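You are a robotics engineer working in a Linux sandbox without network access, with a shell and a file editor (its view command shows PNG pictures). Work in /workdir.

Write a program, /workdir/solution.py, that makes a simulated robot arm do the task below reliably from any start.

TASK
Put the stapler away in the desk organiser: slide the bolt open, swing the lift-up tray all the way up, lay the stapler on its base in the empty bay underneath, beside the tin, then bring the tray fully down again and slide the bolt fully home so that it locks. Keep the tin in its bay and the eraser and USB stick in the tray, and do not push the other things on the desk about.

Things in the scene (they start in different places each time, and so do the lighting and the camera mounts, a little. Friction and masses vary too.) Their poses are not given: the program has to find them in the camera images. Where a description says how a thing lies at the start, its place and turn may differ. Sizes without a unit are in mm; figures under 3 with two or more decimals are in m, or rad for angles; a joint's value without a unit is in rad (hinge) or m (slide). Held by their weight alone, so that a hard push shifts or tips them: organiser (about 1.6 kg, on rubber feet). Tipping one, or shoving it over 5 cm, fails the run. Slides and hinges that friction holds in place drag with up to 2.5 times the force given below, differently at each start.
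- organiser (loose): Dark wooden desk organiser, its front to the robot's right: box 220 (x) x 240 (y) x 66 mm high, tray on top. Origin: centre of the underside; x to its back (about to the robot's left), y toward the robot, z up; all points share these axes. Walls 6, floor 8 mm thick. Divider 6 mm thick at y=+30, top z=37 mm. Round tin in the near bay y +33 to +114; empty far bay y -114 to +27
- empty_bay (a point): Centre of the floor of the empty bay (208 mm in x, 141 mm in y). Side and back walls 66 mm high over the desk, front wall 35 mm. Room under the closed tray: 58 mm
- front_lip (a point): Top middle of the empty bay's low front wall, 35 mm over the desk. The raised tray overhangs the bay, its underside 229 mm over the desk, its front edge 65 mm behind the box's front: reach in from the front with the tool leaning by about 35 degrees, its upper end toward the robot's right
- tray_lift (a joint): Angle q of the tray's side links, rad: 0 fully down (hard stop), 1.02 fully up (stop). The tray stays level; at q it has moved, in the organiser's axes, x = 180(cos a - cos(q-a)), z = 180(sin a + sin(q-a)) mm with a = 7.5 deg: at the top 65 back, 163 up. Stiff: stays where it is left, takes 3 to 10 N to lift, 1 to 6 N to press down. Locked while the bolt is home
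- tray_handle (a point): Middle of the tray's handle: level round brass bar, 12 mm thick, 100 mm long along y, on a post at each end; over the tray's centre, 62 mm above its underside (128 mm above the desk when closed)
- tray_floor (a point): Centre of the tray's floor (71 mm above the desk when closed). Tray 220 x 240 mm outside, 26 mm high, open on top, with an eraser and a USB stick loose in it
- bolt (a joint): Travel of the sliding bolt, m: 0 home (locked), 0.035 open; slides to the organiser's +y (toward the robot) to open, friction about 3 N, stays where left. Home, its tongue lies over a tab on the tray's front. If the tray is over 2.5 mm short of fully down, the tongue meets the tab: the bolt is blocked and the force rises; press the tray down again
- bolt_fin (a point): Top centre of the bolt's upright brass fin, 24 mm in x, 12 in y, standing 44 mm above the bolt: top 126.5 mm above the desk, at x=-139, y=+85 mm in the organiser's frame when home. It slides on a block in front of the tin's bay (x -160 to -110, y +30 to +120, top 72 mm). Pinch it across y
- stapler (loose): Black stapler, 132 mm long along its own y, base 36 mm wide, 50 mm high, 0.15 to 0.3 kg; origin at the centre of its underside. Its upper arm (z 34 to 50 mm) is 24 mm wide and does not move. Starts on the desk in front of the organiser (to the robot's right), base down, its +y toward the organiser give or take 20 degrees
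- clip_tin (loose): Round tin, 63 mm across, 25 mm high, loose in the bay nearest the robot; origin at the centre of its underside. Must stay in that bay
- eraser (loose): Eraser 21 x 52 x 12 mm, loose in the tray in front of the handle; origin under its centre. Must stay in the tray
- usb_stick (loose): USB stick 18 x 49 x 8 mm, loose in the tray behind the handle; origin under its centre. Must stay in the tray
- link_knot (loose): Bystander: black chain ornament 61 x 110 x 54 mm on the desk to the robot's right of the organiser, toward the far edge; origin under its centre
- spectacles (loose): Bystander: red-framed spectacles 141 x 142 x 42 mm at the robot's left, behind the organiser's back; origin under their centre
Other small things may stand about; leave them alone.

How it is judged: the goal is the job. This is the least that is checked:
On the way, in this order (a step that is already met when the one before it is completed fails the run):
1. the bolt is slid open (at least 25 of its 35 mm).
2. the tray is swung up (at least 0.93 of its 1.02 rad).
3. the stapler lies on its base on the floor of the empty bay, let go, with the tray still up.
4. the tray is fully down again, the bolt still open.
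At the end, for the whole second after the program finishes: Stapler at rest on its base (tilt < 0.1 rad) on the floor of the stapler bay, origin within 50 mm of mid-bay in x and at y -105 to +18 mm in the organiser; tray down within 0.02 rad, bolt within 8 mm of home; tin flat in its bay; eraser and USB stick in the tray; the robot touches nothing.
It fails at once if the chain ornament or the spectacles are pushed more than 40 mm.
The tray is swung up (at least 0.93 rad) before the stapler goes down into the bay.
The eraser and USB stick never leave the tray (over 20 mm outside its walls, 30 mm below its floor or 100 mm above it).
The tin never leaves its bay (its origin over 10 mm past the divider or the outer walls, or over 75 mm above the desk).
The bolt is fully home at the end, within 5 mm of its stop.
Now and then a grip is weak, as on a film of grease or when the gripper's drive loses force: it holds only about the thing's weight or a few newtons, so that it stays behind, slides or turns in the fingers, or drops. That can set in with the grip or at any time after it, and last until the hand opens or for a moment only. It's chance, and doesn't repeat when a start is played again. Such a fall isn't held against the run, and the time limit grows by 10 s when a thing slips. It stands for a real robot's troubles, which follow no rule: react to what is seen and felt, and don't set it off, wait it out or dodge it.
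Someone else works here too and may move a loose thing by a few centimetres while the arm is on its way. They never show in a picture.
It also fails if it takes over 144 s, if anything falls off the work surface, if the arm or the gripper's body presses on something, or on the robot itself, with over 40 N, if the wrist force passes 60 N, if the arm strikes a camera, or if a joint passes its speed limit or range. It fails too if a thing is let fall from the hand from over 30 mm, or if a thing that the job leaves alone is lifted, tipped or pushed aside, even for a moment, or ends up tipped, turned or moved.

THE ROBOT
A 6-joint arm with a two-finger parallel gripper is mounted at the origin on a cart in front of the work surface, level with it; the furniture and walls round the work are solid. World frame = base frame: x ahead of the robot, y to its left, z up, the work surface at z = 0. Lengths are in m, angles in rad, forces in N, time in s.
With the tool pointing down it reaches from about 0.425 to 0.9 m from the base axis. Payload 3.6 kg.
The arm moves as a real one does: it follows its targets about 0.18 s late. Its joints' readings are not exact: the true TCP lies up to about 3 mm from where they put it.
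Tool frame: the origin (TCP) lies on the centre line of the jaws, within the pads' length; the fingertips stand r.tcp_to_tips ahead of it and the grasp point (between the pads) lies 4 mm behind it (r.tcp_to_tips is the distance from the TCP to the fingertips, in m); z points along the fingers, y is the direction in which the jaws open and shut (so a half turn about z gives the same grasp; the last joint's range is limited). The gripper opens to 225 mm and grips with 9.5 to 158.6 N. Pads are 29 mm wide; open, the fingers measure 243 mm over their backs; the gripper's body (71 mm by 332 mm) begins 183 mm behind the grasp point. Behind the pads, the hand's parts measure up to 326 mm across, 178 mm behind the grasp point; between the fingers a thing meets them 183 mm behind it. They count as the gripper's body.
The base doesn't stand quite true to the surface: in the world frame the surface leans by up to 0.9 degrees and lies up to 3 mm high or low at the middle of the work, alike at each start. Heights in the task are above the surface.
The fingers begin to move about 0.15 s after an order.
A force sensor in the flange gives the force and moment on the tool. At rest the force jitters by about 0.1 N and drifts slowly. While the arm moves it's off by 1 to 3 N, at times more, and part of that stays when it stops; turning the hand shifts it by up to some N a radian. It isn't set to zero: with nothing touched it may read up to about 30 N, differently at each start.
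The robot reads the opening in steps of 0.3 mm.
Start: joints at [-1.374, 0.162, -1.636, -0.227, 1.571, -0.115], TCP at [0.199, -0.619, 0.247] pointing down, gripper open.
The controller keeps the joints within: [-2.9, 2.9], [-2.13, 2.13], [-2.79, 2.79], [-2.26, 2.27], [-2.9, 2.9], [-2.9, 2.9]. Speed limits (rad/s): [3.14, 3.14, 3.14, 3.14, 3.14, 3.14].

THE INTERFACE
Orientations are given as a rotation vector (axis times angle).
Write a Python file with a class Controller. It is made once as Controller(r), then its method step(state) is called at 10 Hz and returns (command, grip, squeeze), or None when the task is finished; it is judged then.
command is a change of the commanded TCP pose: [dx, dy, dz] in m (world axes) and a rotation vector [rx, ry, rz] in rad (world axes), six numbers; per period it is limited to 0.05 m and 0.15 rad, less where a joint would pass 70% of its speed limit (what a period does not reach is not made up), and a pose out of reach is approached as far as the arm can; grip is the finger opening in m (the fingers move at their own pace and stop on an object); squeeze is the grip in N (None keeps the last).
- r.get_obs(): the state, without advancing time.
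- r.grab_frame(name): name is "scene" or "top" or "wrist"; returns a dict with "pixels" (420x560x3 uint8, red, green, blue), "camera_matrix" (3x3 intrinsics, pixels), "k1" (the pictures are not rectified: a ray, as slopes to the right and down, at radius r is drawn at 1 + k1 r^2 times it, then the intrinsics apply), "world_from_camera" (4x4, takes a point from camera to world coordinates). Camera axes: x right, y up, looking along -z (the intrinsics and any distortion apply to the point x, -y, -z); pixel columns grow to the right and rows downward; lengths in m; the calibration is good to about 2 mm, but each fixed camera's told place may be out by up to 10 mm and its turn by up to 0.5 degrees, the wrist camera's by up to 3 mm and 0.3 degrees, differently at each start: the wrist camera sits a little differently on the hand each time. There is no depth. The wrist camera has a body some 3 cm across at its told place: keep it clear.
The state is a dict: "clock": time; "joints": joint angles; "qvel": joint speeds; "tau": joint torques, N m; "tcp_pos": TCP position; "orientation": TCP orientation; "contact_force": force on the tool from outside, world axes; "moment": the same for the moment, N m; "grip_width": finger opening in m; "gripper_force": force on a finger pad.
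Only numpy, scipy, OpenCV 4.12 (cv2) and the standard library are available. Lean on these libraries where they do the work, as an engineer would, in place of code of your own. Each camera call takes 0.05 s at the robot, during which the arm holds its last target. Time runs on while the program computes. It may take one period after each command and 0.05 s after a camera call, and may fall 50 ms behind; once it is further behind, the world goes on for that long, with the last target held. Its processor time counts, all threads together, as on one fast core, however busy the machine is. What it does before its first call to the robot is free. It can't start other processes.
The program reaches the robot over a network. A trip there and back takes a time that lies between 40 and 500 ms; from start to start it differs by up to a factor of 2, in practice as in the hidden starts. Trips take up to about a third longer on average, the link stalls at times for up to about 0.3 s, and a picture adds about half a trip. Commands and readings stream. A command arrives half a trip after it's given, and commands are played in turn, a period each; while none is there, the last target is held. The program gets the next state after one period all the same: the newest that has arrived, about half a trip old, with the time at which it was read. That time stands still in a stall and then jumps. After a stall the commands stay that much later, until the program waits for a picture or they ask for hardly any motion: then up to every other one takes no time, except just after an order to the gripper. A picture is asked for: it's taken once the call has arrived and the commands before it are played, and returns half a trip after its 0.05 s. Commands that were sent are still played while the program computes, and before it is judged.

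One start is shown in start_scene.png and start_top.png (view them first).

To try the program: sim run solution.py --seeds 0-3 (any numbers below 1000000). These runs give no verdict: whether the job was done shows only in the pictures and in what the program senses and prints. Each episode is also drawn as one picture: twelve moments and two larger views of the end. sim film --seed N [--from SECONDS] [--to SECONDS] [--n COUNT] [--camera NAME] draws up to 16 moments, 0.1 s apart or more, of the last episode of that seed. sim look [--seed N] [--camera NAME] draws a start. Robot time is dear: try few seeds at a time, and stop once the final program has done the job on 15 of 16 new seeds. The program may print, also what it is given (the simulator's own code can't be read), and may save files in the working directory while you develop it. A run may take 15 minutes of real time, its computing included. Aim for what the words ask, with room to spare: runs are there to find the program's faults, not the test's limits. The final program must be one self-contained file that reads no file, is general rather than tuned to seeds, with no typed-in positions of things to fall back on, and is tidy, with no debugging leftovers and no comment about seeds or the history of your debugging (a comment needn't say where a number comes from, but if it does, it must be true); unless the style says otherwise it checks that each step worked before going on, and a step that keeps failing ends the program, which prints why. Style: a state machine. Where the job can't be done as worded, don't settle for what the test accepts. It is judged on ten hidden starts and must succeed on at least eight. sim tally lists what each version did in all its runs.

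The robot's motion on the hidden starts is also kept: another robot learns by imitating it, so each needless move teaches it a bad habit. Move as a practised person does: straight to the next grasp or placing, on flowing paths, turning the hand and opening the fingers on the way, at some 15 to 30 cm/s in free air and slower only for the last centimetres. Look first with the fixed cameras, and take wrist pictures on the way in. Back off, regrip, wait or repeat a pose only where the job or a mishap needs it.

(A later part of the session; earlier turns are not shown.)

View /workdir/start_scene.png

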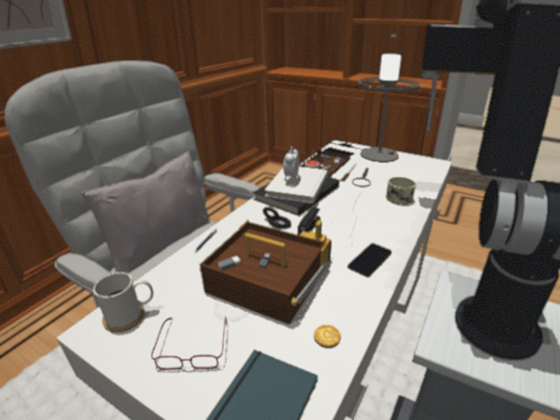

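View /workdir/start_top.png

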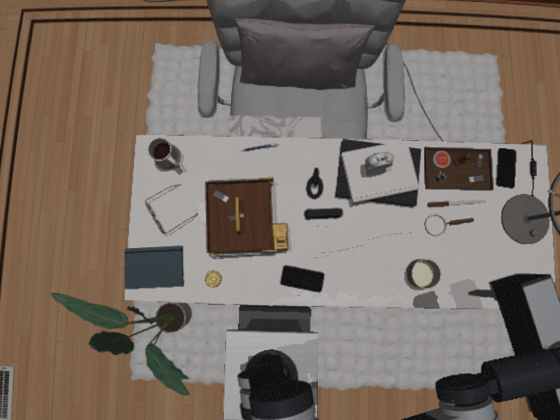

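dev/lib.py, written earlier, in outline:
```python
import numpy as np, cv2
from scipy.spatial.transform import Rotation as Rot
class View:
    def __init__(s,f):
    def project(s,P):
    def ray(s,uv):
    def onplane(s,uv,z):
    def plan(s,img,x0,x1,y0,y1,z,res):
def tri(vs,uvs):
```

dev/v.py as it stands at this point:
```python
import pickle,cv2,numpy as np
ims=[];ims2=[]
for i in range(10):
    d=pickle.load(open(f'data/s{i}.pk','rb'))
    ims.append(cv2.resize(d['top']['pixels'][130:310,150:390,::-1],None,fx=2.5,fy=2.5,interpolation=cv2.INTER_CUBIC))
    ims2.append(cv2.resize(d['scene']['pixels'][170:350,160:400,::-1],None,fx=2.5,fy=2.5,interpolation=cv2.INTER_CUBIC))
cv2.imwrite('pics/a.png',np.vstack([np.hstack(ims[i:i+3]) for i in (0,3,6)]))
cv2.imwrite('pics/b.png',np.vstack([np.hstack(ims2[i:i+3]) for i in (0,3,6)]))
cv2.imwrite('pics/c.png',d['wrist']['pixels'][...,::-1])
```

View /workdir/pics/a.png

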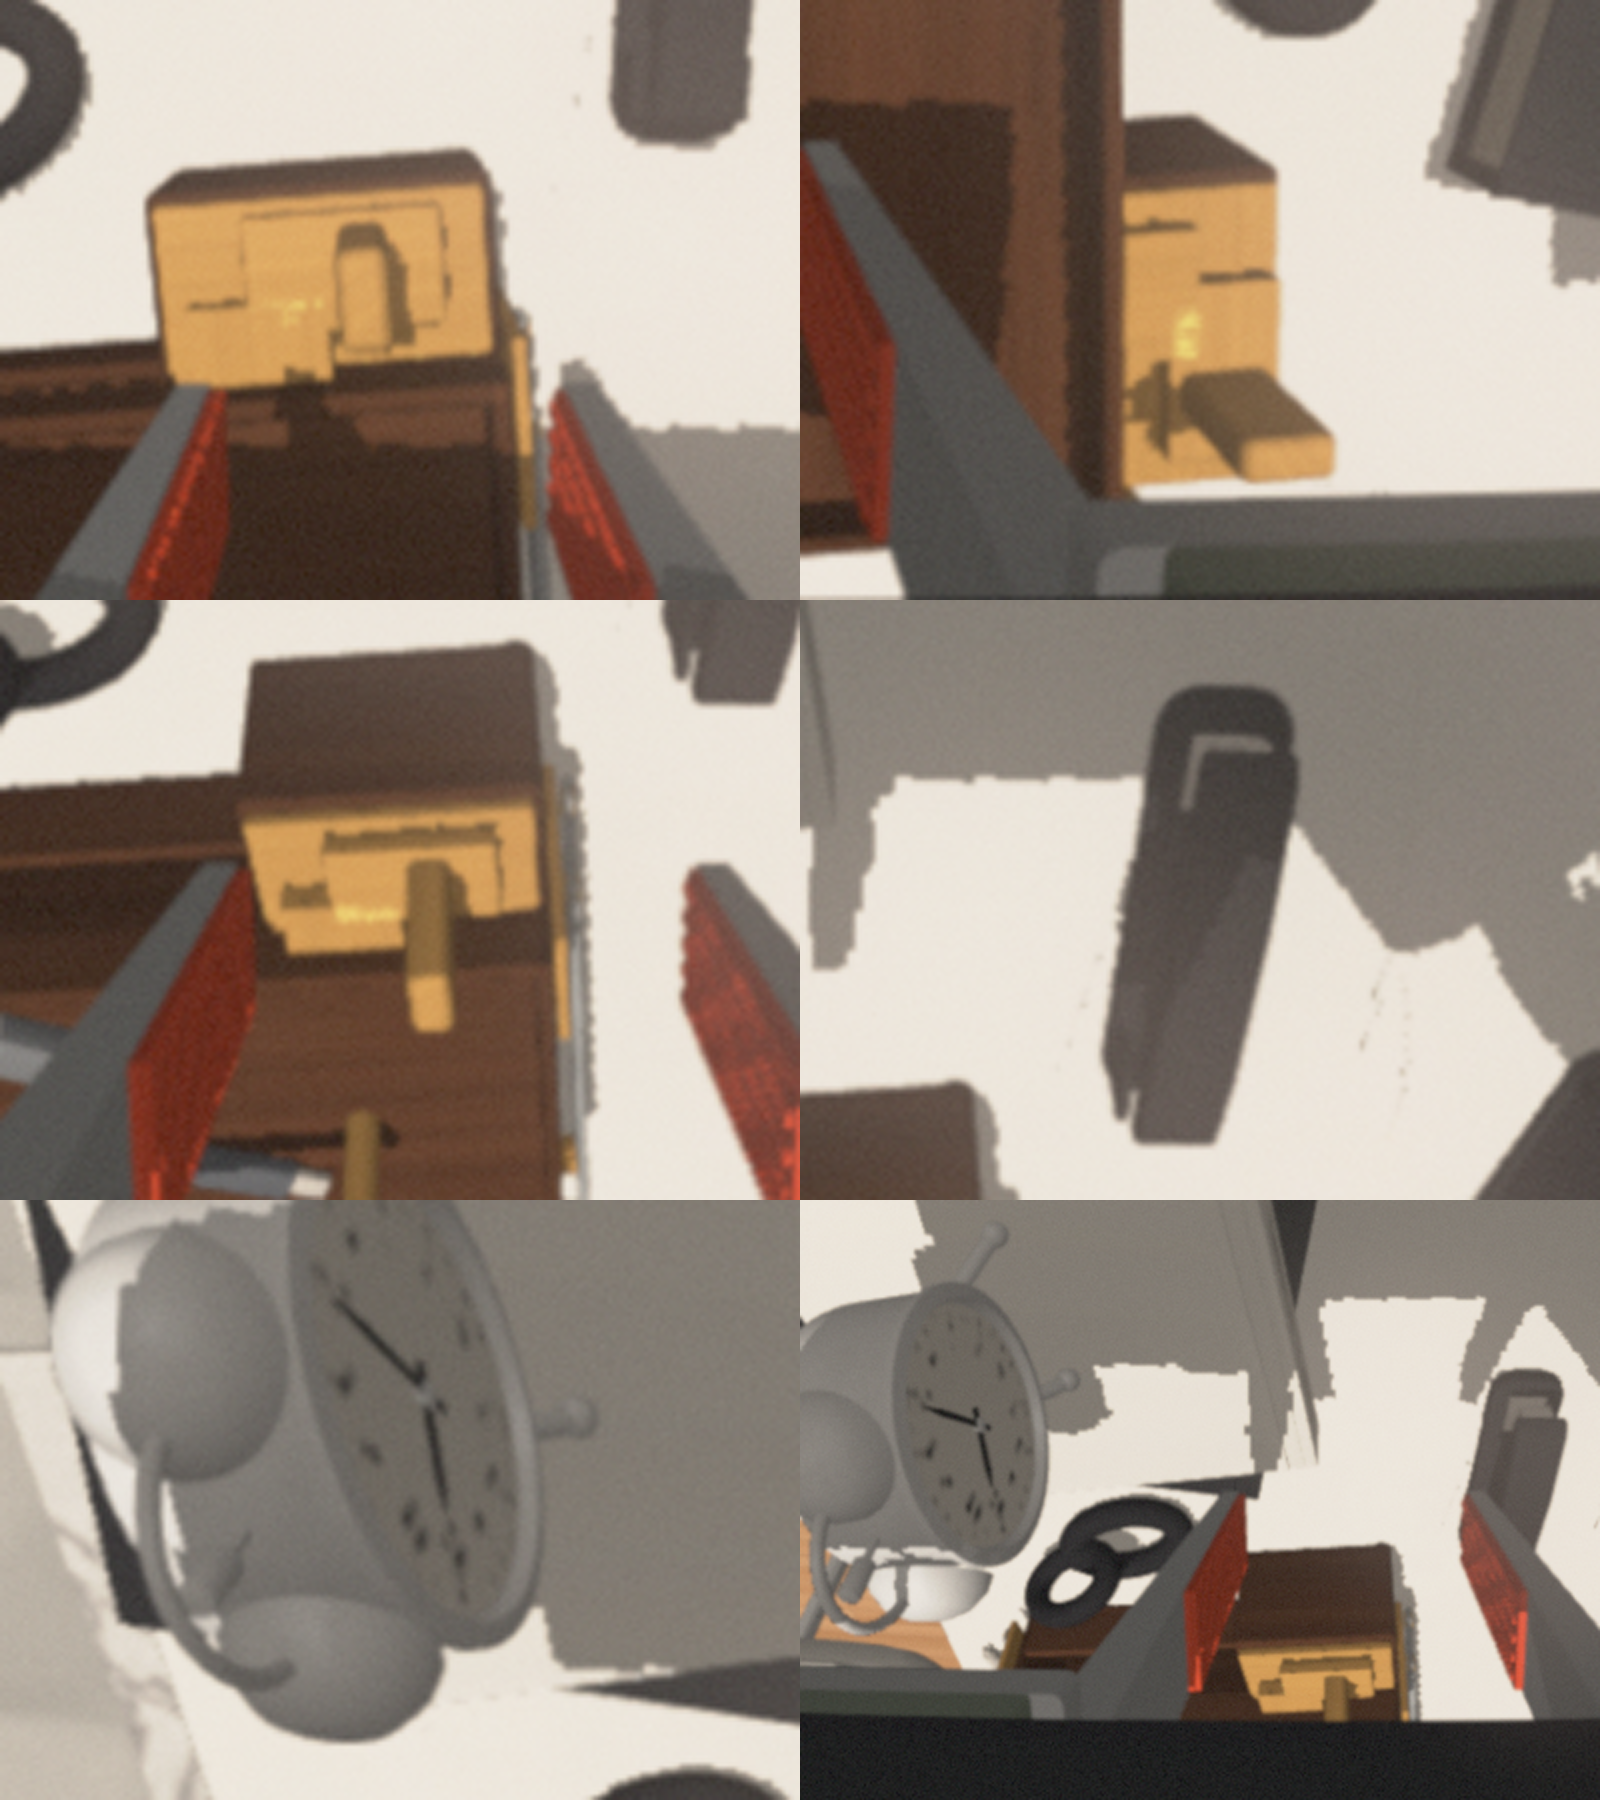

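```bash
cd /workdir; python3 - <<'E'
import pickle,sys; sys.path.insert(0,'dev')
from lib import *
np.set_printoptions(precision=4,suppress=True,linewidth=200)
log,pics=pickle.load(open('data/e0.pk','rb'))
V=[View(p[1]) for p in pics]
a=lambda x,y:np.array([x/4,(y-1200)/4])-.4; b=lambda x,y:np.array([(x-800)/2,80+(y-1200)/2])-.25
for n,p,q in [('dial',(425,1395),(980,1425)),('foot',(578,1418),(1068,1380)),('bell1',(152,1445),(822,1520)),('bell2',(290,1668),(900,1560)),('top',(185,1620),(848,1620))]:
    print(n,tri([V[6],V[8]],[a(*p),b(*q)]))
c=lambda x,y:np.array([250+(x-800)/4,50+(y-600)/4])-.4
print('arm rear corners',tri([V[6],V[8]],[c(1205,755),b(1524,1420)]),tri([V[6],V[8]],[c(1296,757),b(1567,1418)]))
print('base rear',tri([V[6],V[8]],[c(1230,686),b(1528,1370)]))
# hand overlay
out=[]
for i in (2,6):
    v=V[i]; o=pics[i][2]; R=Rot.from_rotvec(o['orientation']); w=o['grip_width']/2
    print(R.inv().apply(v.o-o['tcp_pos']), R.inv().apply(v.R.T))
    im=cv2.resize(v.rgb[170:360,130:430,::-1],None,fx=5,fy=5,interpolation=cv2.INTER_CUBIC)
    def L(p,q,col=(0,255,0)):
        uv=(v.project(o['tcp_pos']+R.apply(np.linspace(p,q,10)))-[130,170]+.5)*5-.5
        cv2.polylines(im,[uv.round().astype(np.int32)],False,col,1)
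    for s in(-1,1):
        for x in(-.0145,.0145):
            for y in (w,w+.009): L([x,s*y,.008],[x,s*y,-.18])
        L([-.0145,s*w,.008],[.0145,s*w,.008]);L([.0145,s*w,.008],[.0145,s*(w+.009),.008])
    L([.0355,-.1,-.187],[.0355,.1,-.187])
    out.append(im)
cv2.imwrite('pics/a.png',np.vstack(out))
for i in range(10):
    d=pickle.load(open(f'data/s{i}.pk','rb')); print(coarse(View(d['top'])))
E
```

View /workdir/pics/a.png

```text
dial [ 0.7076 -0.3431  0.1191]
foot [ 0.6982 -0.3123  0.0614]
bell1 [ 0.7286 -0.3584  0.1714]
bell2 [ 0.7342 -0.3011  0.1421]
top [ 0.7209 -0.3415  0.1895]
arm rear corners [ 0.5096 -0.2849  0.0341] [ 0.487  -0.2838  0.0288]
base rear [ 0.5    -0.2848 -0.0022]
[ 0.0853 -0.0026 -0.2864] [[-0.0006  1.     -0.0007]
 [-0.9787 -0.0007 -0.2051]
 [-0.2051  0.0005  0.9787]]
[ 0.0852 -0.0027 -0.2864] [[-0.0004  1.     -0.0007]
 [-0.9787 -0.0006 -0.2051]
 [-0.2051  0.0006  0.9787]]
(array([0.6369, 0.0442]), np.float64(1.67756930229051))
(array([0.566 , 0.0832]), np.float64(1.3604677269016063))
(array([0.5775, 0.0882]), np.float64(1.555538417357786))
(array([0.5884, 0.1413]), np.float64(1.412038903119397))
(array([0.6042, 0.0321]), np.float64(1.4048629538156376))
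(array([ 0.5577, -0.0049]), np.float64(1.3505218067807627))
(array([0.5438, 0.0634]), np.float64(1.5142563562442701))
(array([0.5246, 0.098 ]), np.float64(1.6264457932242387))
(array([0.5901, 0.1066]), np.float64(1.4229373948600141))
(array([0.6321, 0.0813]), np.float64(1.6044518992968948))
```

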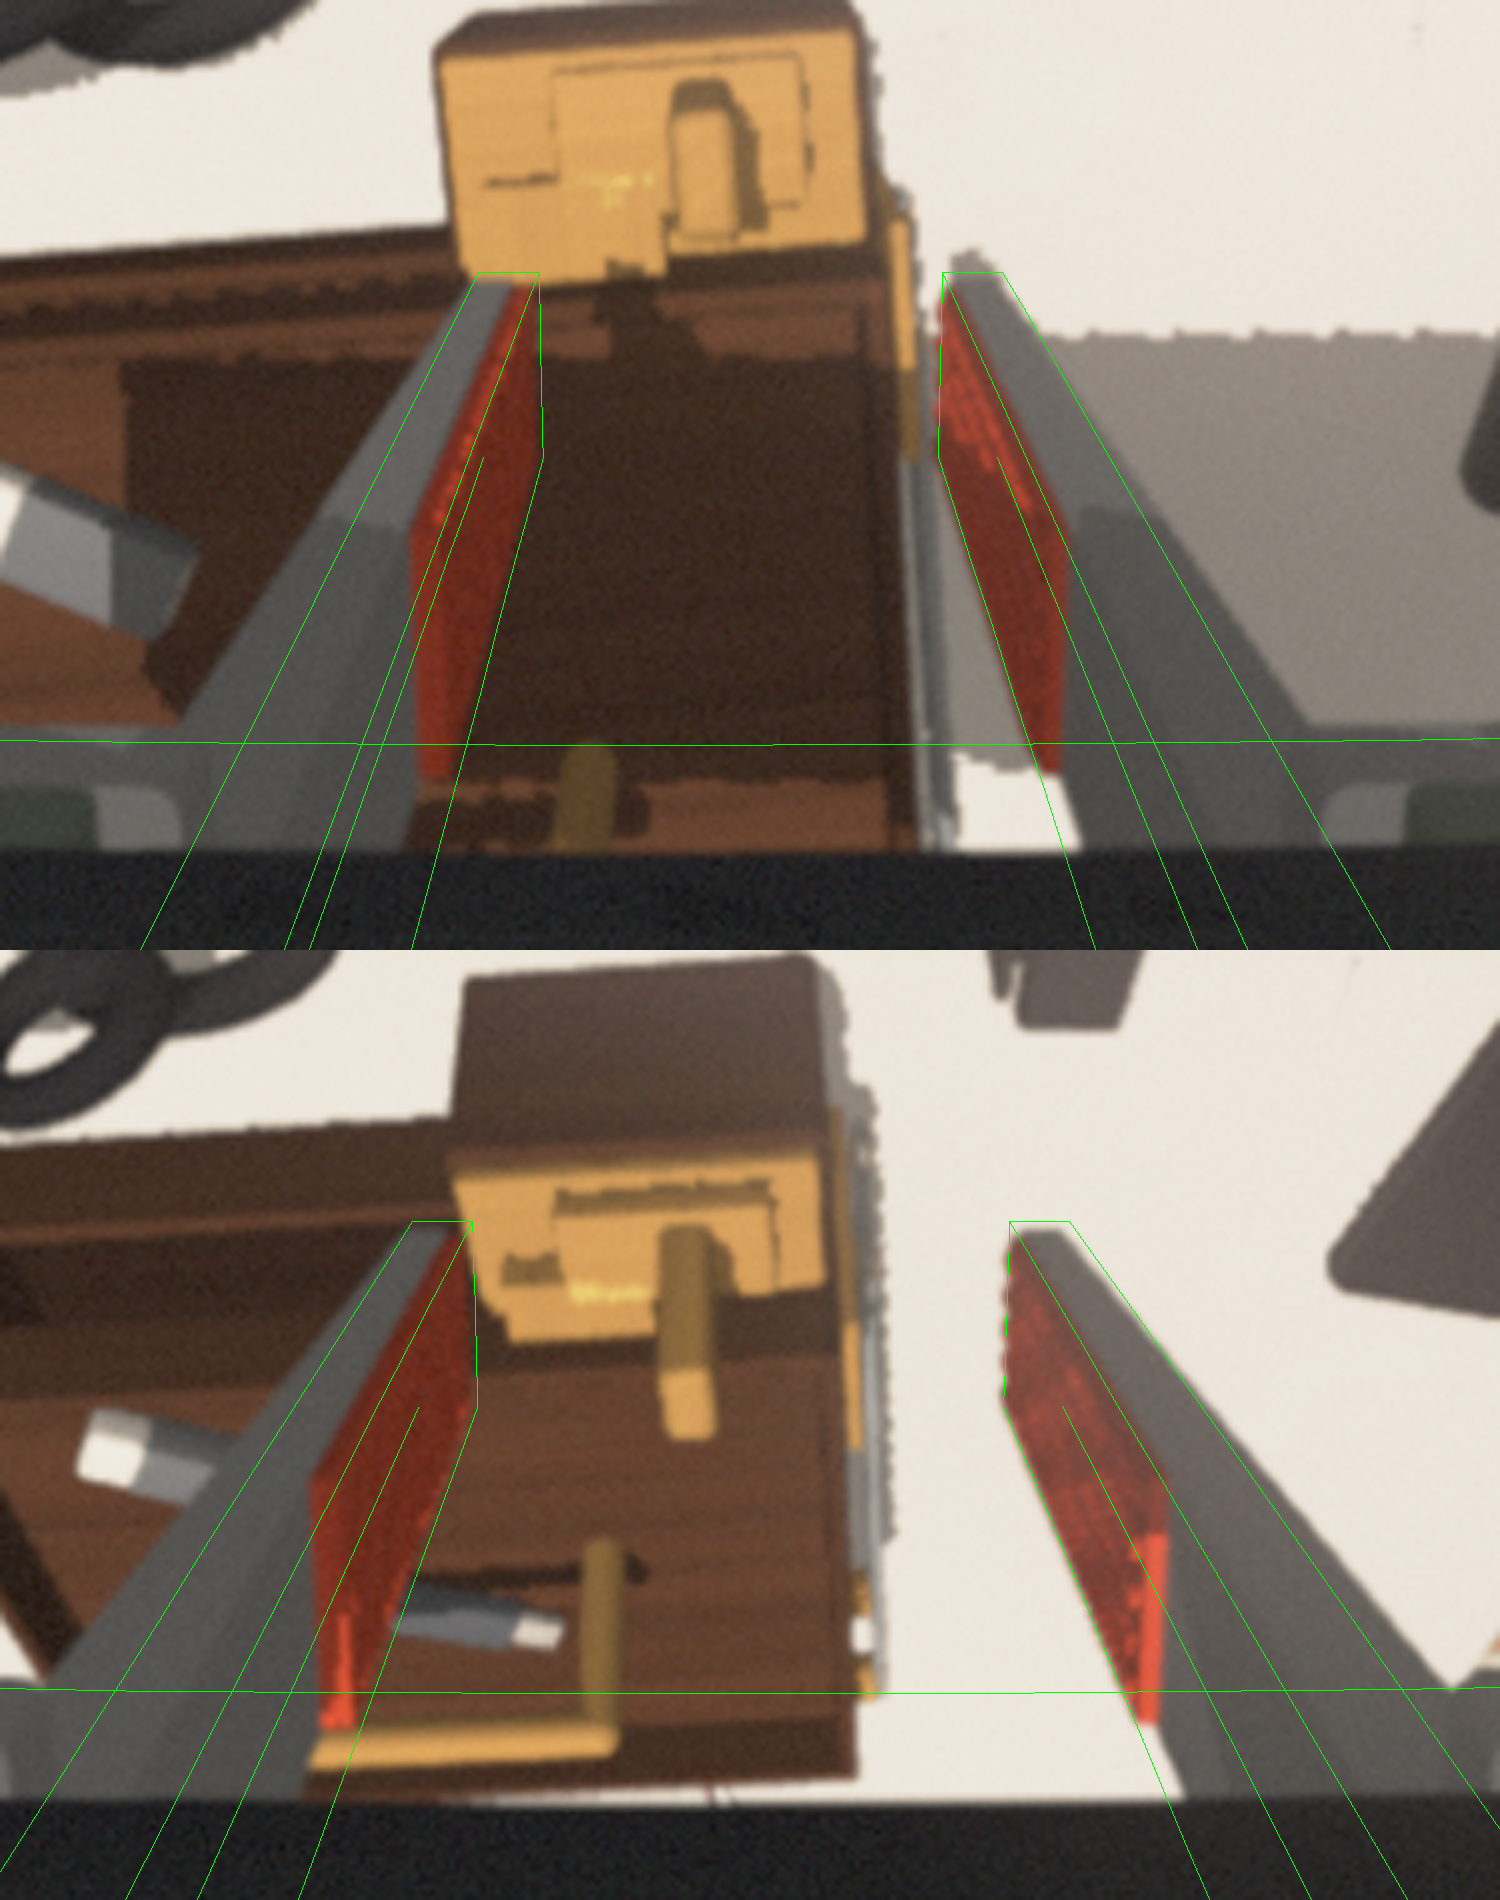

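```bash
cd /workdir; cat > dev/p1.py <<'E'
"""Put the stapler away in the desk organiser.

A state machine opens the bolt, raises the tray, lays the stapler in the empty bay,
lowers the tray and locks it. Things are located by fitting the outline of their known
shape to the pictures: first the top camera's, then the wrist camera's on the way in.
Lengths are in m, angles in rad and forces in N, unless marked otherwise.
"""
import itertools
from collections import namedtuple

import cv2
import numpy as np
from scipy.ndimage import map_coordinates
from scipy.optimize import least_squares
from scipy.spatial.transform import Rotation

# ---------------------------------------------------------------- shapes

LINK, LINK_DIP = 0.180, np.radians(7.5)
TRAY_UP = 1.02
BOLT_OPEN = 0.035
HANDLE = np.array([0.0, 0.0, 0.128])
FIN_TOP = np.array([-0.139, 0.085, 0.1265])

# Where a thing stands; q is the tray's angle and means nothing for the stapler.
Pose = namedtuple("Pose", "x y z yaw q")
# A convex piece of a thing: its corners, its colour class, and whether it rides on the tray.
Part = namedtuple("Part", "corners colour on_tray", defaults=[False])


def box(*spans_mm):
    return np.array(list(itertools.product(*spans_mm))) / 1000


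HANDLE_BAR = HANDLE + [(0.006 * np.cos(a), y, 0.006 * np.sin(a))
                       for a in np.arange(12) * np.pi / 6 for y in (-0.054, 0.054)]
ORGANISER = [
    Part(box((-110, 110), (-120, 120), (0, 35)), "warm"),
    Part(box((-110, 110), (-120, -114), (0, 66)), "warm"),
    Part(box((-110, 110), (114, 120), (0, 66)), "warm"),
    Part(box((104, 110), (-120, 120), (0, 66)), "warm"),
    Part(box((-160, -110), (30, 120), (0, 72)), "warm"),
    Part(box((-110, 110), (-120, 120), (66, 92)), "warm", True),
    Part(HANDLE_BAR, "brass", True),
]
STAPLER = [
    Part(np.vstack([box((-18, 18), (-56, 56), (0, 8)), box((-10, 10), (-66, 66), (0, 8))]), "dark"),
    Part(box((-12, 12), (-58, 62), (8, 48)), "dark"),
]


def tray_shift(q):
    return LINK * np.array([np.cos(LINK_DIP) - np.cos(q - LINK_DIP), 0.0,
                            np.sin(LINK_DIP) + np.sin(q - LINK_DIP)])


def turn(yaw):
    c, s = np.cos(yaw), np.sin(yaw)
    return np.array([[c, -s, 0], [s, c, 0], [0, 0, 1]])


def to_world(pose, points, on_tray=False):
    points = points + np.multiply.outer(on_tray, tray_shift(pose.q))
    return points @ turn(pose.yaw).T + pose[:3]


def to_local(pose, points):
    return (points - np.array(pose[:3])) @ turn(pose.yaw)


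# ---------------------------------------------------------------- vision

def ramp(value, low, high):
    return np.clip((value - low) / (high - low), 0, 1)


def sample(image, pixels):
    return map_coordinates(image, [pixels[..., 1], pixels[..., 0]], order=1, mode="nearest")


class View:
    """A rectified picture, split into colour classes that shadows hardly change."""

    def __init__(self, frame):
        self.matrix = np.asarray(frame["camera_matrix"], float)
        mount = np.asarray(frame["world_from_camera"], float)
        self.axes, self.origin = mount[:3, :3] * [1, -1, -1], mount[:3, 3]
        rgb = cv2.undistort(frame["pixels"], self.matrix, np.array([frame["k1"], 0, 0, 0]))
        rgb = cv2.GaussianBlur(rgb.astype(np.float32), (0, 0), 0.7)
        few = rgb[::6, ::6].reshape(-1, 3)
        desk = np.median(few[few[:, 2] >= np.percentile(few[:, 2], 88)], axis=0)
        red, green, blue = cv2.split(rgb / desk)
        self.grey = (red + green + blue) / 3
        level = self.grey + 0.04
        warm = ramp((red - blue) / level, 0.18, 0.36)
        yellow = ramp((green - blue - 0.45 * (red - blue)) / level, 0.0, 0.06)
        self.classes = {"warm": warm, "brass": warm * yellow, "dark": -3 * np.log(level)}
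        self.clear = np.zeros(self.grey.shape, np.uint8)
        self.clear[4:-4, 4:-4] = 1

    def project(self, points):
        local = (points - self.origin) @ self.axes
        return local[..., :2] / np.maximum(local[..., 2:], 0.01) * self.matrix[0, 0] + self.matrix[:2, 2]

    def on_plane(self, pixels, z):
        slopes = (pixels - self.matrix[:2, 2]) / self.matrix[0, 0]
        rays = np.c_[slopes, np.ones(len(slopes))] @ self.axes.T
        return self.origin + rays * (z - self.origin[2]) / rays[:, 2:]

    def hide(self, corners):
        """Leave out what a convex body covers."""
        hull = cv2.convexHull(self.project(corners).round().astype(np.int32))
        cv2.fillConvexPoly(self.clear, hull, 0)

    def hide_hand(self, state, openings):
        axes = Rotation.from_rotvec(state["orientation"])
        inner, outer = 500 * min(openings) - 3, 500 * max(openings) + 12
        finger = np.vstack([box((-18, 18), (inner, outer), (11,)), box((-18, 18), (inner, outer + 8), (-190,))])
        for corners in (finger, finger * [1, -1, 1], box((-60, 38), (-170, 170), (-230, -183))):
            self.hide(state["tcp_pos"] + axes.apply(corners))

    def sees(self, pixels):
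        columns, rows = np.moveaxis(pixels.round().astype(int), -1, 0)
        height, width = self.clear.shape
        return self.clear[rows.clip(0, height - 1), columns.clip(0, width - 1)] > 0


class Outline:
    """Points along the silhouette of a shape, as a view would show it at a pose."""

    def __init__(self, view, shape, pose, spacing):
        self.view = view
        hulls = []
        for part in shape:
            pixels = view.project(to_world(pose, part.corners, part.on_tray))
            order = cv2.convexHull(pixels.astype(np.float32), returnPoints=False)[:, 0]
            sides = np.roll(pixels[order], -1, axis=0) - pixels[order]
            normals = sides[:, ::-1] * [1, -1] / np.linalg.norm(sides, axis=1, keepdims=True)
            hulls.append((part, part.corners[order], normals, (normals * pixels[order]).sum(axis=1)))
        pieces = []
        for part, corners, normals, _ in hulls:
            sides = np.roll(corners, -1, axis=0) - corners
            counts = np.round(np.linalg.norm(sides, axis=1) / spacing).astype(int)
            side = np.repeat(np.arange(len(sides)), counts)
            along = np.concatenate([(np.arange(n) + 0.5) / max(n, 1) for n in counts])
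            points = corners[side] + sides[side] * along[:, None]
            outside = view.project(to_world(pose, points, part.on_tray)) + normals[side]
            keep = np.ones(len(side), bool)
            for other, _, other_normals, limits in hulls:
                if other.colour == part.colour:
                    keep &= (outside @ other_normals.T > limits).any(axis=1)
            pieces.append((points[keep], normals[side][keep],
                           np.full(keep.sum(), part.on_tray), np.full(keep.sum(), part.colour)))
        self.points, self.normals, self.on_tray, self.colours = map(np.concatenate, zip(*pieces))

    def pixels(self, pose):
        return self.view.project(to_world(pose, self.points, self.on_tray))

    def contrast(self, pixels, reach):
        """How well an edge of the right colour (0 to 1) lies at pixels[point, trial]."""
        step = reach * self.normals[:, None]
        result = np.zeros(pixels.shape[:2])
        for colour in set(self.colours):
            own, image = self.colours == colour, self.view.classes[colour]
            inside, outside = ((pixels[own] + sign * step[own]).astype(np.float32) for sign in (-1, 1))
            result[own] = (cv2.remap(image, inside, None, cv2.INTER_LINEAR)
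                           - cv2.remap(image, outside, None, cv2.INTER_LINEAR))
        return result.clip(-1, 1)


def pixel_size(view, pose):
    return np.linalg.norm(view.origin - pose[:3]) / view.matrix[0, 0]


def search(view, shape, guess, radius, yaw_range, qs):
    """The pose on a grid about the guess whose outline meets most edges."""
    step = 0.004
    line = np.arange(-round(radius / step), round(radius / step) + 1) * step
    shifts = np.array(list(itertools.product(line, line)))
    turns = np.arange(-round(yaw_range / 0.06), round(yaw_range / 0.06) + 1) * 0.06
    reach = max(1.4, 0.8 * step / pixel_size(view, guess))
    best, best_score = guess, -np.inf
    for yaw, q in itertools.product(guess.yaw + turns, qs):
        pose = guess._replace(yaw=yaw, q=q)
        outline = Outline(view, shape, pose, 0.01)
        pixels = outline.pixels(pose)
        slopes = np.stack([outline.pixels(pose._replace(x=pose.x + step)) - pixels,
                           outline.pixels(pose._replace(y=pose.y + step)) - pixels], axis=1) / step
        trials = pixels[:, None] + shifts @ slopes
        scores = ((outline.contrast(trials, reach) - 0.25) * view.sees(trials)).sum(axis=0)
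        if scores.max() > best_score:
            best_score, (dx, dy) = scores.max(), shifts[scores.argmax()]
            best = pose._replace(x=pose.x + dx, y=pose.y + dy)
    return best


def refine(view, shape, pose, prior, spread):
    """Pull the outline onto the picture's edges; return the pose and the share that fits."""
    share = 0.0
    for window in (6, 3, 2):
        outline = Outline(view, shape, pose, 0.004)
        offsets = np.arange(-window, window + 0.1, 0.25) * min(1, 0.002 / pixel_size(view, pose))
        pixels, normals = outline.pixels(pose), outline.normals
        trials = pixels[:, None] + offsets[:, None] * normals[:, None]
        seen = view.sees(trials).all(axis=1)
        contrast = outline.contrast(trials, 1.5)
        slope = np.abs(sample(view.grey, trials + normals[:, None] / 2)
                       - sample(view.grey, trials - normals[:, None] / 2))
        pick = (contrast.clip(0) * np.sqrt(slope) * np.exp(-0.5 * (offsets / window) ** 2)).argmax(axis=1)
        rows = np.arange(len(pick))
        found = seen & (contrast[rows, pick] > 0.3)
        if found.sum() < 25:
            return pose, 0.0

        def misfit(values):
            return ((outline.pixels(Pose(*values)) - trials[rows, pick]) * normals).sum(axis=1)[found]

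        def cost(values):
            error = misfit(values)
            return np.r_[error / (1 + error ** 2) ** 0.375, (values - prior) / spread]

        pose = Pose(*least_squares(cost, pose, x_scale=np.minimum(spread, 0.01), max_nfev=10).x)
        share = (np.abs(misfit(pose)) < 1.5).sum() / seen.sum()
    return pose, share


def locate(view, shape, guess, radius, yaw_range, qs=None, z_spread=1e-4, q_spread=1e-4):
    rough = search(view, shape, guess, radius, yaw_range, [guess.q] if qs is None else qs)
    return refine(view, shape, rough, rough, np.array([0.02, 0.02, z_spread, 0.1, q_spread]))


def spot_organiser(view):
    """A first guess: the largest patch of wood colour within the arm's reach."""
    rows, columns = np.nonzero(view.classes["warm"] > 0.5)
    points = view.on_plane(np.c_[columns, rows], 0.09)
    distance = np.linalg.norm(points[:, :2], axis=1)
    near = (points[:, 0] > 0.3) & (distance < 0.92) & (np.abs(points[:, 1]) < points[:, 0])
    mask = np.zeros_like(view.clear)
    mask[rows[near], columns[near]] = 1
    count, _, stats, centres = cv2.connectedComponentsWithStats(mask)
    if count < 2:
        return None
    x, y, _ = view.on_plane(centres[[1 + stats[1:, cv2.CC_STAT_AREA].argmax()]], 0.09)[0]
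    return Pose(x, y, 0.0, np.pi / 2, 0.0)
E
cat > dev/draw.py <<'E'
def draw(v,fr,items,scale=2):
    im=cv2.undistort(fr['pixels'],v.matrix,np.array([fr['k1'],0,0,0]))[...,::-1]
    im=cv2.resize(im,None,fx=scale,fy=scale,interpolation=cv2.INTER_CUBIC)
    for shape,pose in items:
        o=Outline(v,shape,pose,.006); px=o.pixels(pose)
        for p,s in zip(px,v.sees(px)):
            cv2.circle(im,tuple(((p+.5)*scale-.5).round().astype(int).tolist()),1,(0,255,0) if s else (255,0,0),-1)
    return im
def tile(ims,n):
    ims=ims+[ims[0]*0]*(-len(ims)%n)
    return np.vstack([np.hstack(ims[i:i+n]) for i in range(0,len(ims),n)])
E
cat > dev/t1.py <<'E'
import pickle,time
exec(open('dev/p1.py').read()); exec(open('dev/draw.py').read())
np.set_printoptions(precision=4,suppress=True,linewidth=200)
cv2.setNumThreads(1)
ims=[]
for i in range(10):
    f=pickle.load(open(f'data/s{i}.pk','rb'))['top']; t=time.process_time(); v=View(f)
    o,s=locate(v,ORGANISER,spot_organiser(v),.024,.42); t1=time.process_time()
    g=Pose(*to_world(o,np.array([-.3,.04,0])),o.yaw-np.pi/2,0)
    st,s2=locate(v,STAPLER,g,.18,.42)
    print(i,np.array(o),round(s,2),np.array(st),round(s2,2),to_local(o,np.array(st[:3])),t1-t,time.process_time()-t1)
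    ims.append(draw(v,f,[(ORGANISER,o),(STAPLER,st)],3)[420:840,520:1120])
    if i==0: o0,st0=o,st
cv2.imwrite('pics/a.png',tile(ims[:9],3))
log,pics=pickle.load(open('data/e0.pk','rb')); ims=[]
for n,f,state in pics:
    if n!='wrist': continue
    t=time.process_time(); v=View(f); v.hide_hand(state,[state['grip_width']])
    o,s=locate(v,ORGANISER,o0,.05,.12,z_spread=.004);t1=time.process_time()
    st,s2=locate(v,STAPLER,st0,.05,.3)
    print(np.array(o),round(s,2),np.array(st),round(s2,2),t1-t,time.process_time()-t1)
    ims.append(draw(v,f,[(ORGANISER,o),(STAPLER,st)])[:720])
cv2.imwrite('pics/b.png',tile([ims[i] for i in (0,2,4,5)],2))
E
OPENBLAS_NUM_THREADS=1 python3 dev/t1.py
```

View /workdir/pics/a.png

View /workdir/pics/b.png

```text
0 [ 0.6323  0.0442 -0.      1.7372 -0.    ] 0.99 [ 0.4884 -0.2073 -0.      0.0502  0.    ] 1.0 [-0.2242  0.1836  0.    ] 0.26924660099999986 0.993635161
1 [ 0.5619  0.0799 -0.      1.3801 -0.    ] 0.99 [ 0.355  -0.1076 -0.     -0.1767  0.    ] 0.6 [-0.2232  0.1677  0.    ] 0.2907066810000001 0.871078802
2 [ 0.5732  0.0843 -0.      1.6063 -0.    ] 1.0 [ 0.5165 -0.1783 -0.     -0.1885  0.    ] 1.0 [-0.2605  0.066   0.    ] 0.30309712099999997 0.927356278
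3 [ 0.5829  0.1361 -0.      1.4    -0.    ] 0.99 [ 0.517  -0.2669 -0.     -0.1698  0.    ] 1.0 [-0.4084 -0.0035  0.    ] 0.3747076230000008 1.048818914
4 [ 0.5989  0.0319 -0.      1.4807 -0.    ] 0.99 [ 0.4829 -0.2958 -0.     -0.5758  0.    ] 1.0 [-0.3368  0.086  -0.    ] 0.33411535800000003 0.9846686460000003
5 [ 0.5528 -0.0057 -0.      1.3964 -0.    ] 0.99 [ 0.5164 -0.3185 -0.      0.1047  0.    ] 1.0 [-0.3143 -0.0185  0.    ] 0.3534876950000001 0.9618578200000005
6 [ 0.5426  0.0601 -0.      1.5296 -0.    ] 0.97 [ 0.4399 -0.211  -0.      0.0534  0.    ] 1.0 [-0.2751  0.0914  0.    ] 0.3586430800000002 0.9509138719999992
7 [ 0.5197  0.0933  0.      1.6791 -0.    ] 1.0 [ 0.3856 -0.3227  0.     -0.4007  0.    ] 1.0 [-0.399   0.1783  0.    ] 0.3572854010000004 0.9677808389999996
8 [ 0.5854  0.1027 -0.      1.4661 -0.    ] 0.99 [ 0.4227 -0.3374 -0.      0.2823  0.    ] 1.0 [-0.4547  0.1159  0.    ] 0.3678057809999995 0.9234168189999998
9 [ 0.6255  0.0788 -0.      1.6701 -0.    ] 0.99 [ 0.6263 -0.402  -0.      0.1873  0.    ] 0.8 [-0.4785  0.0469 -0.    ] 0.23786336899999938 1.1138589949999993
[ 0.6363  0.0357 -0.0046  1.7491 -0.    ] 0.64 [ 0.4965 -0.2195 -0.      0.0747  0.    ] 0.88 0.27413387200000017 0.17164972700000014
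[ 0.6365  0.0358 -0.005   1.7474 -0.    ] 0.64 [ 0.4966 -0.2211 -0.      0.0731  0.    ] 0.88 0.29116829999999894 0.17361823000000065
[ 0.635   0.0314 -0.007   1.7514 -0.    ] 0.81 [ 0.5324 -0.1593 -0.     -0.1898  0.    ] 0.0 0.25215677400000125 0.0793834709999981
[ 0.635   0.0314 -0.0071  1.751   0.    ] 0.81 [ 0.5284 -0.1673 -0.     -0.2498  0.    ] 0.0 0.2258209149999999 0.05269497699999803
[ 0.6307  0.0254  0.0087  1.7642 -0.    ] 0.67 [ 0.4968 -0.2201 -0.      0.0641  0.    ] 0.85 0.19007172899999958 0.10568931399999926
[ 0.6214  0.039   0.0018  1.8593 -0.    ] 0.82 [ 0.4952 -0.222  -0.      0.0887  0.    ] 0.98 0.27058701500000026 0.17642932700000102
```

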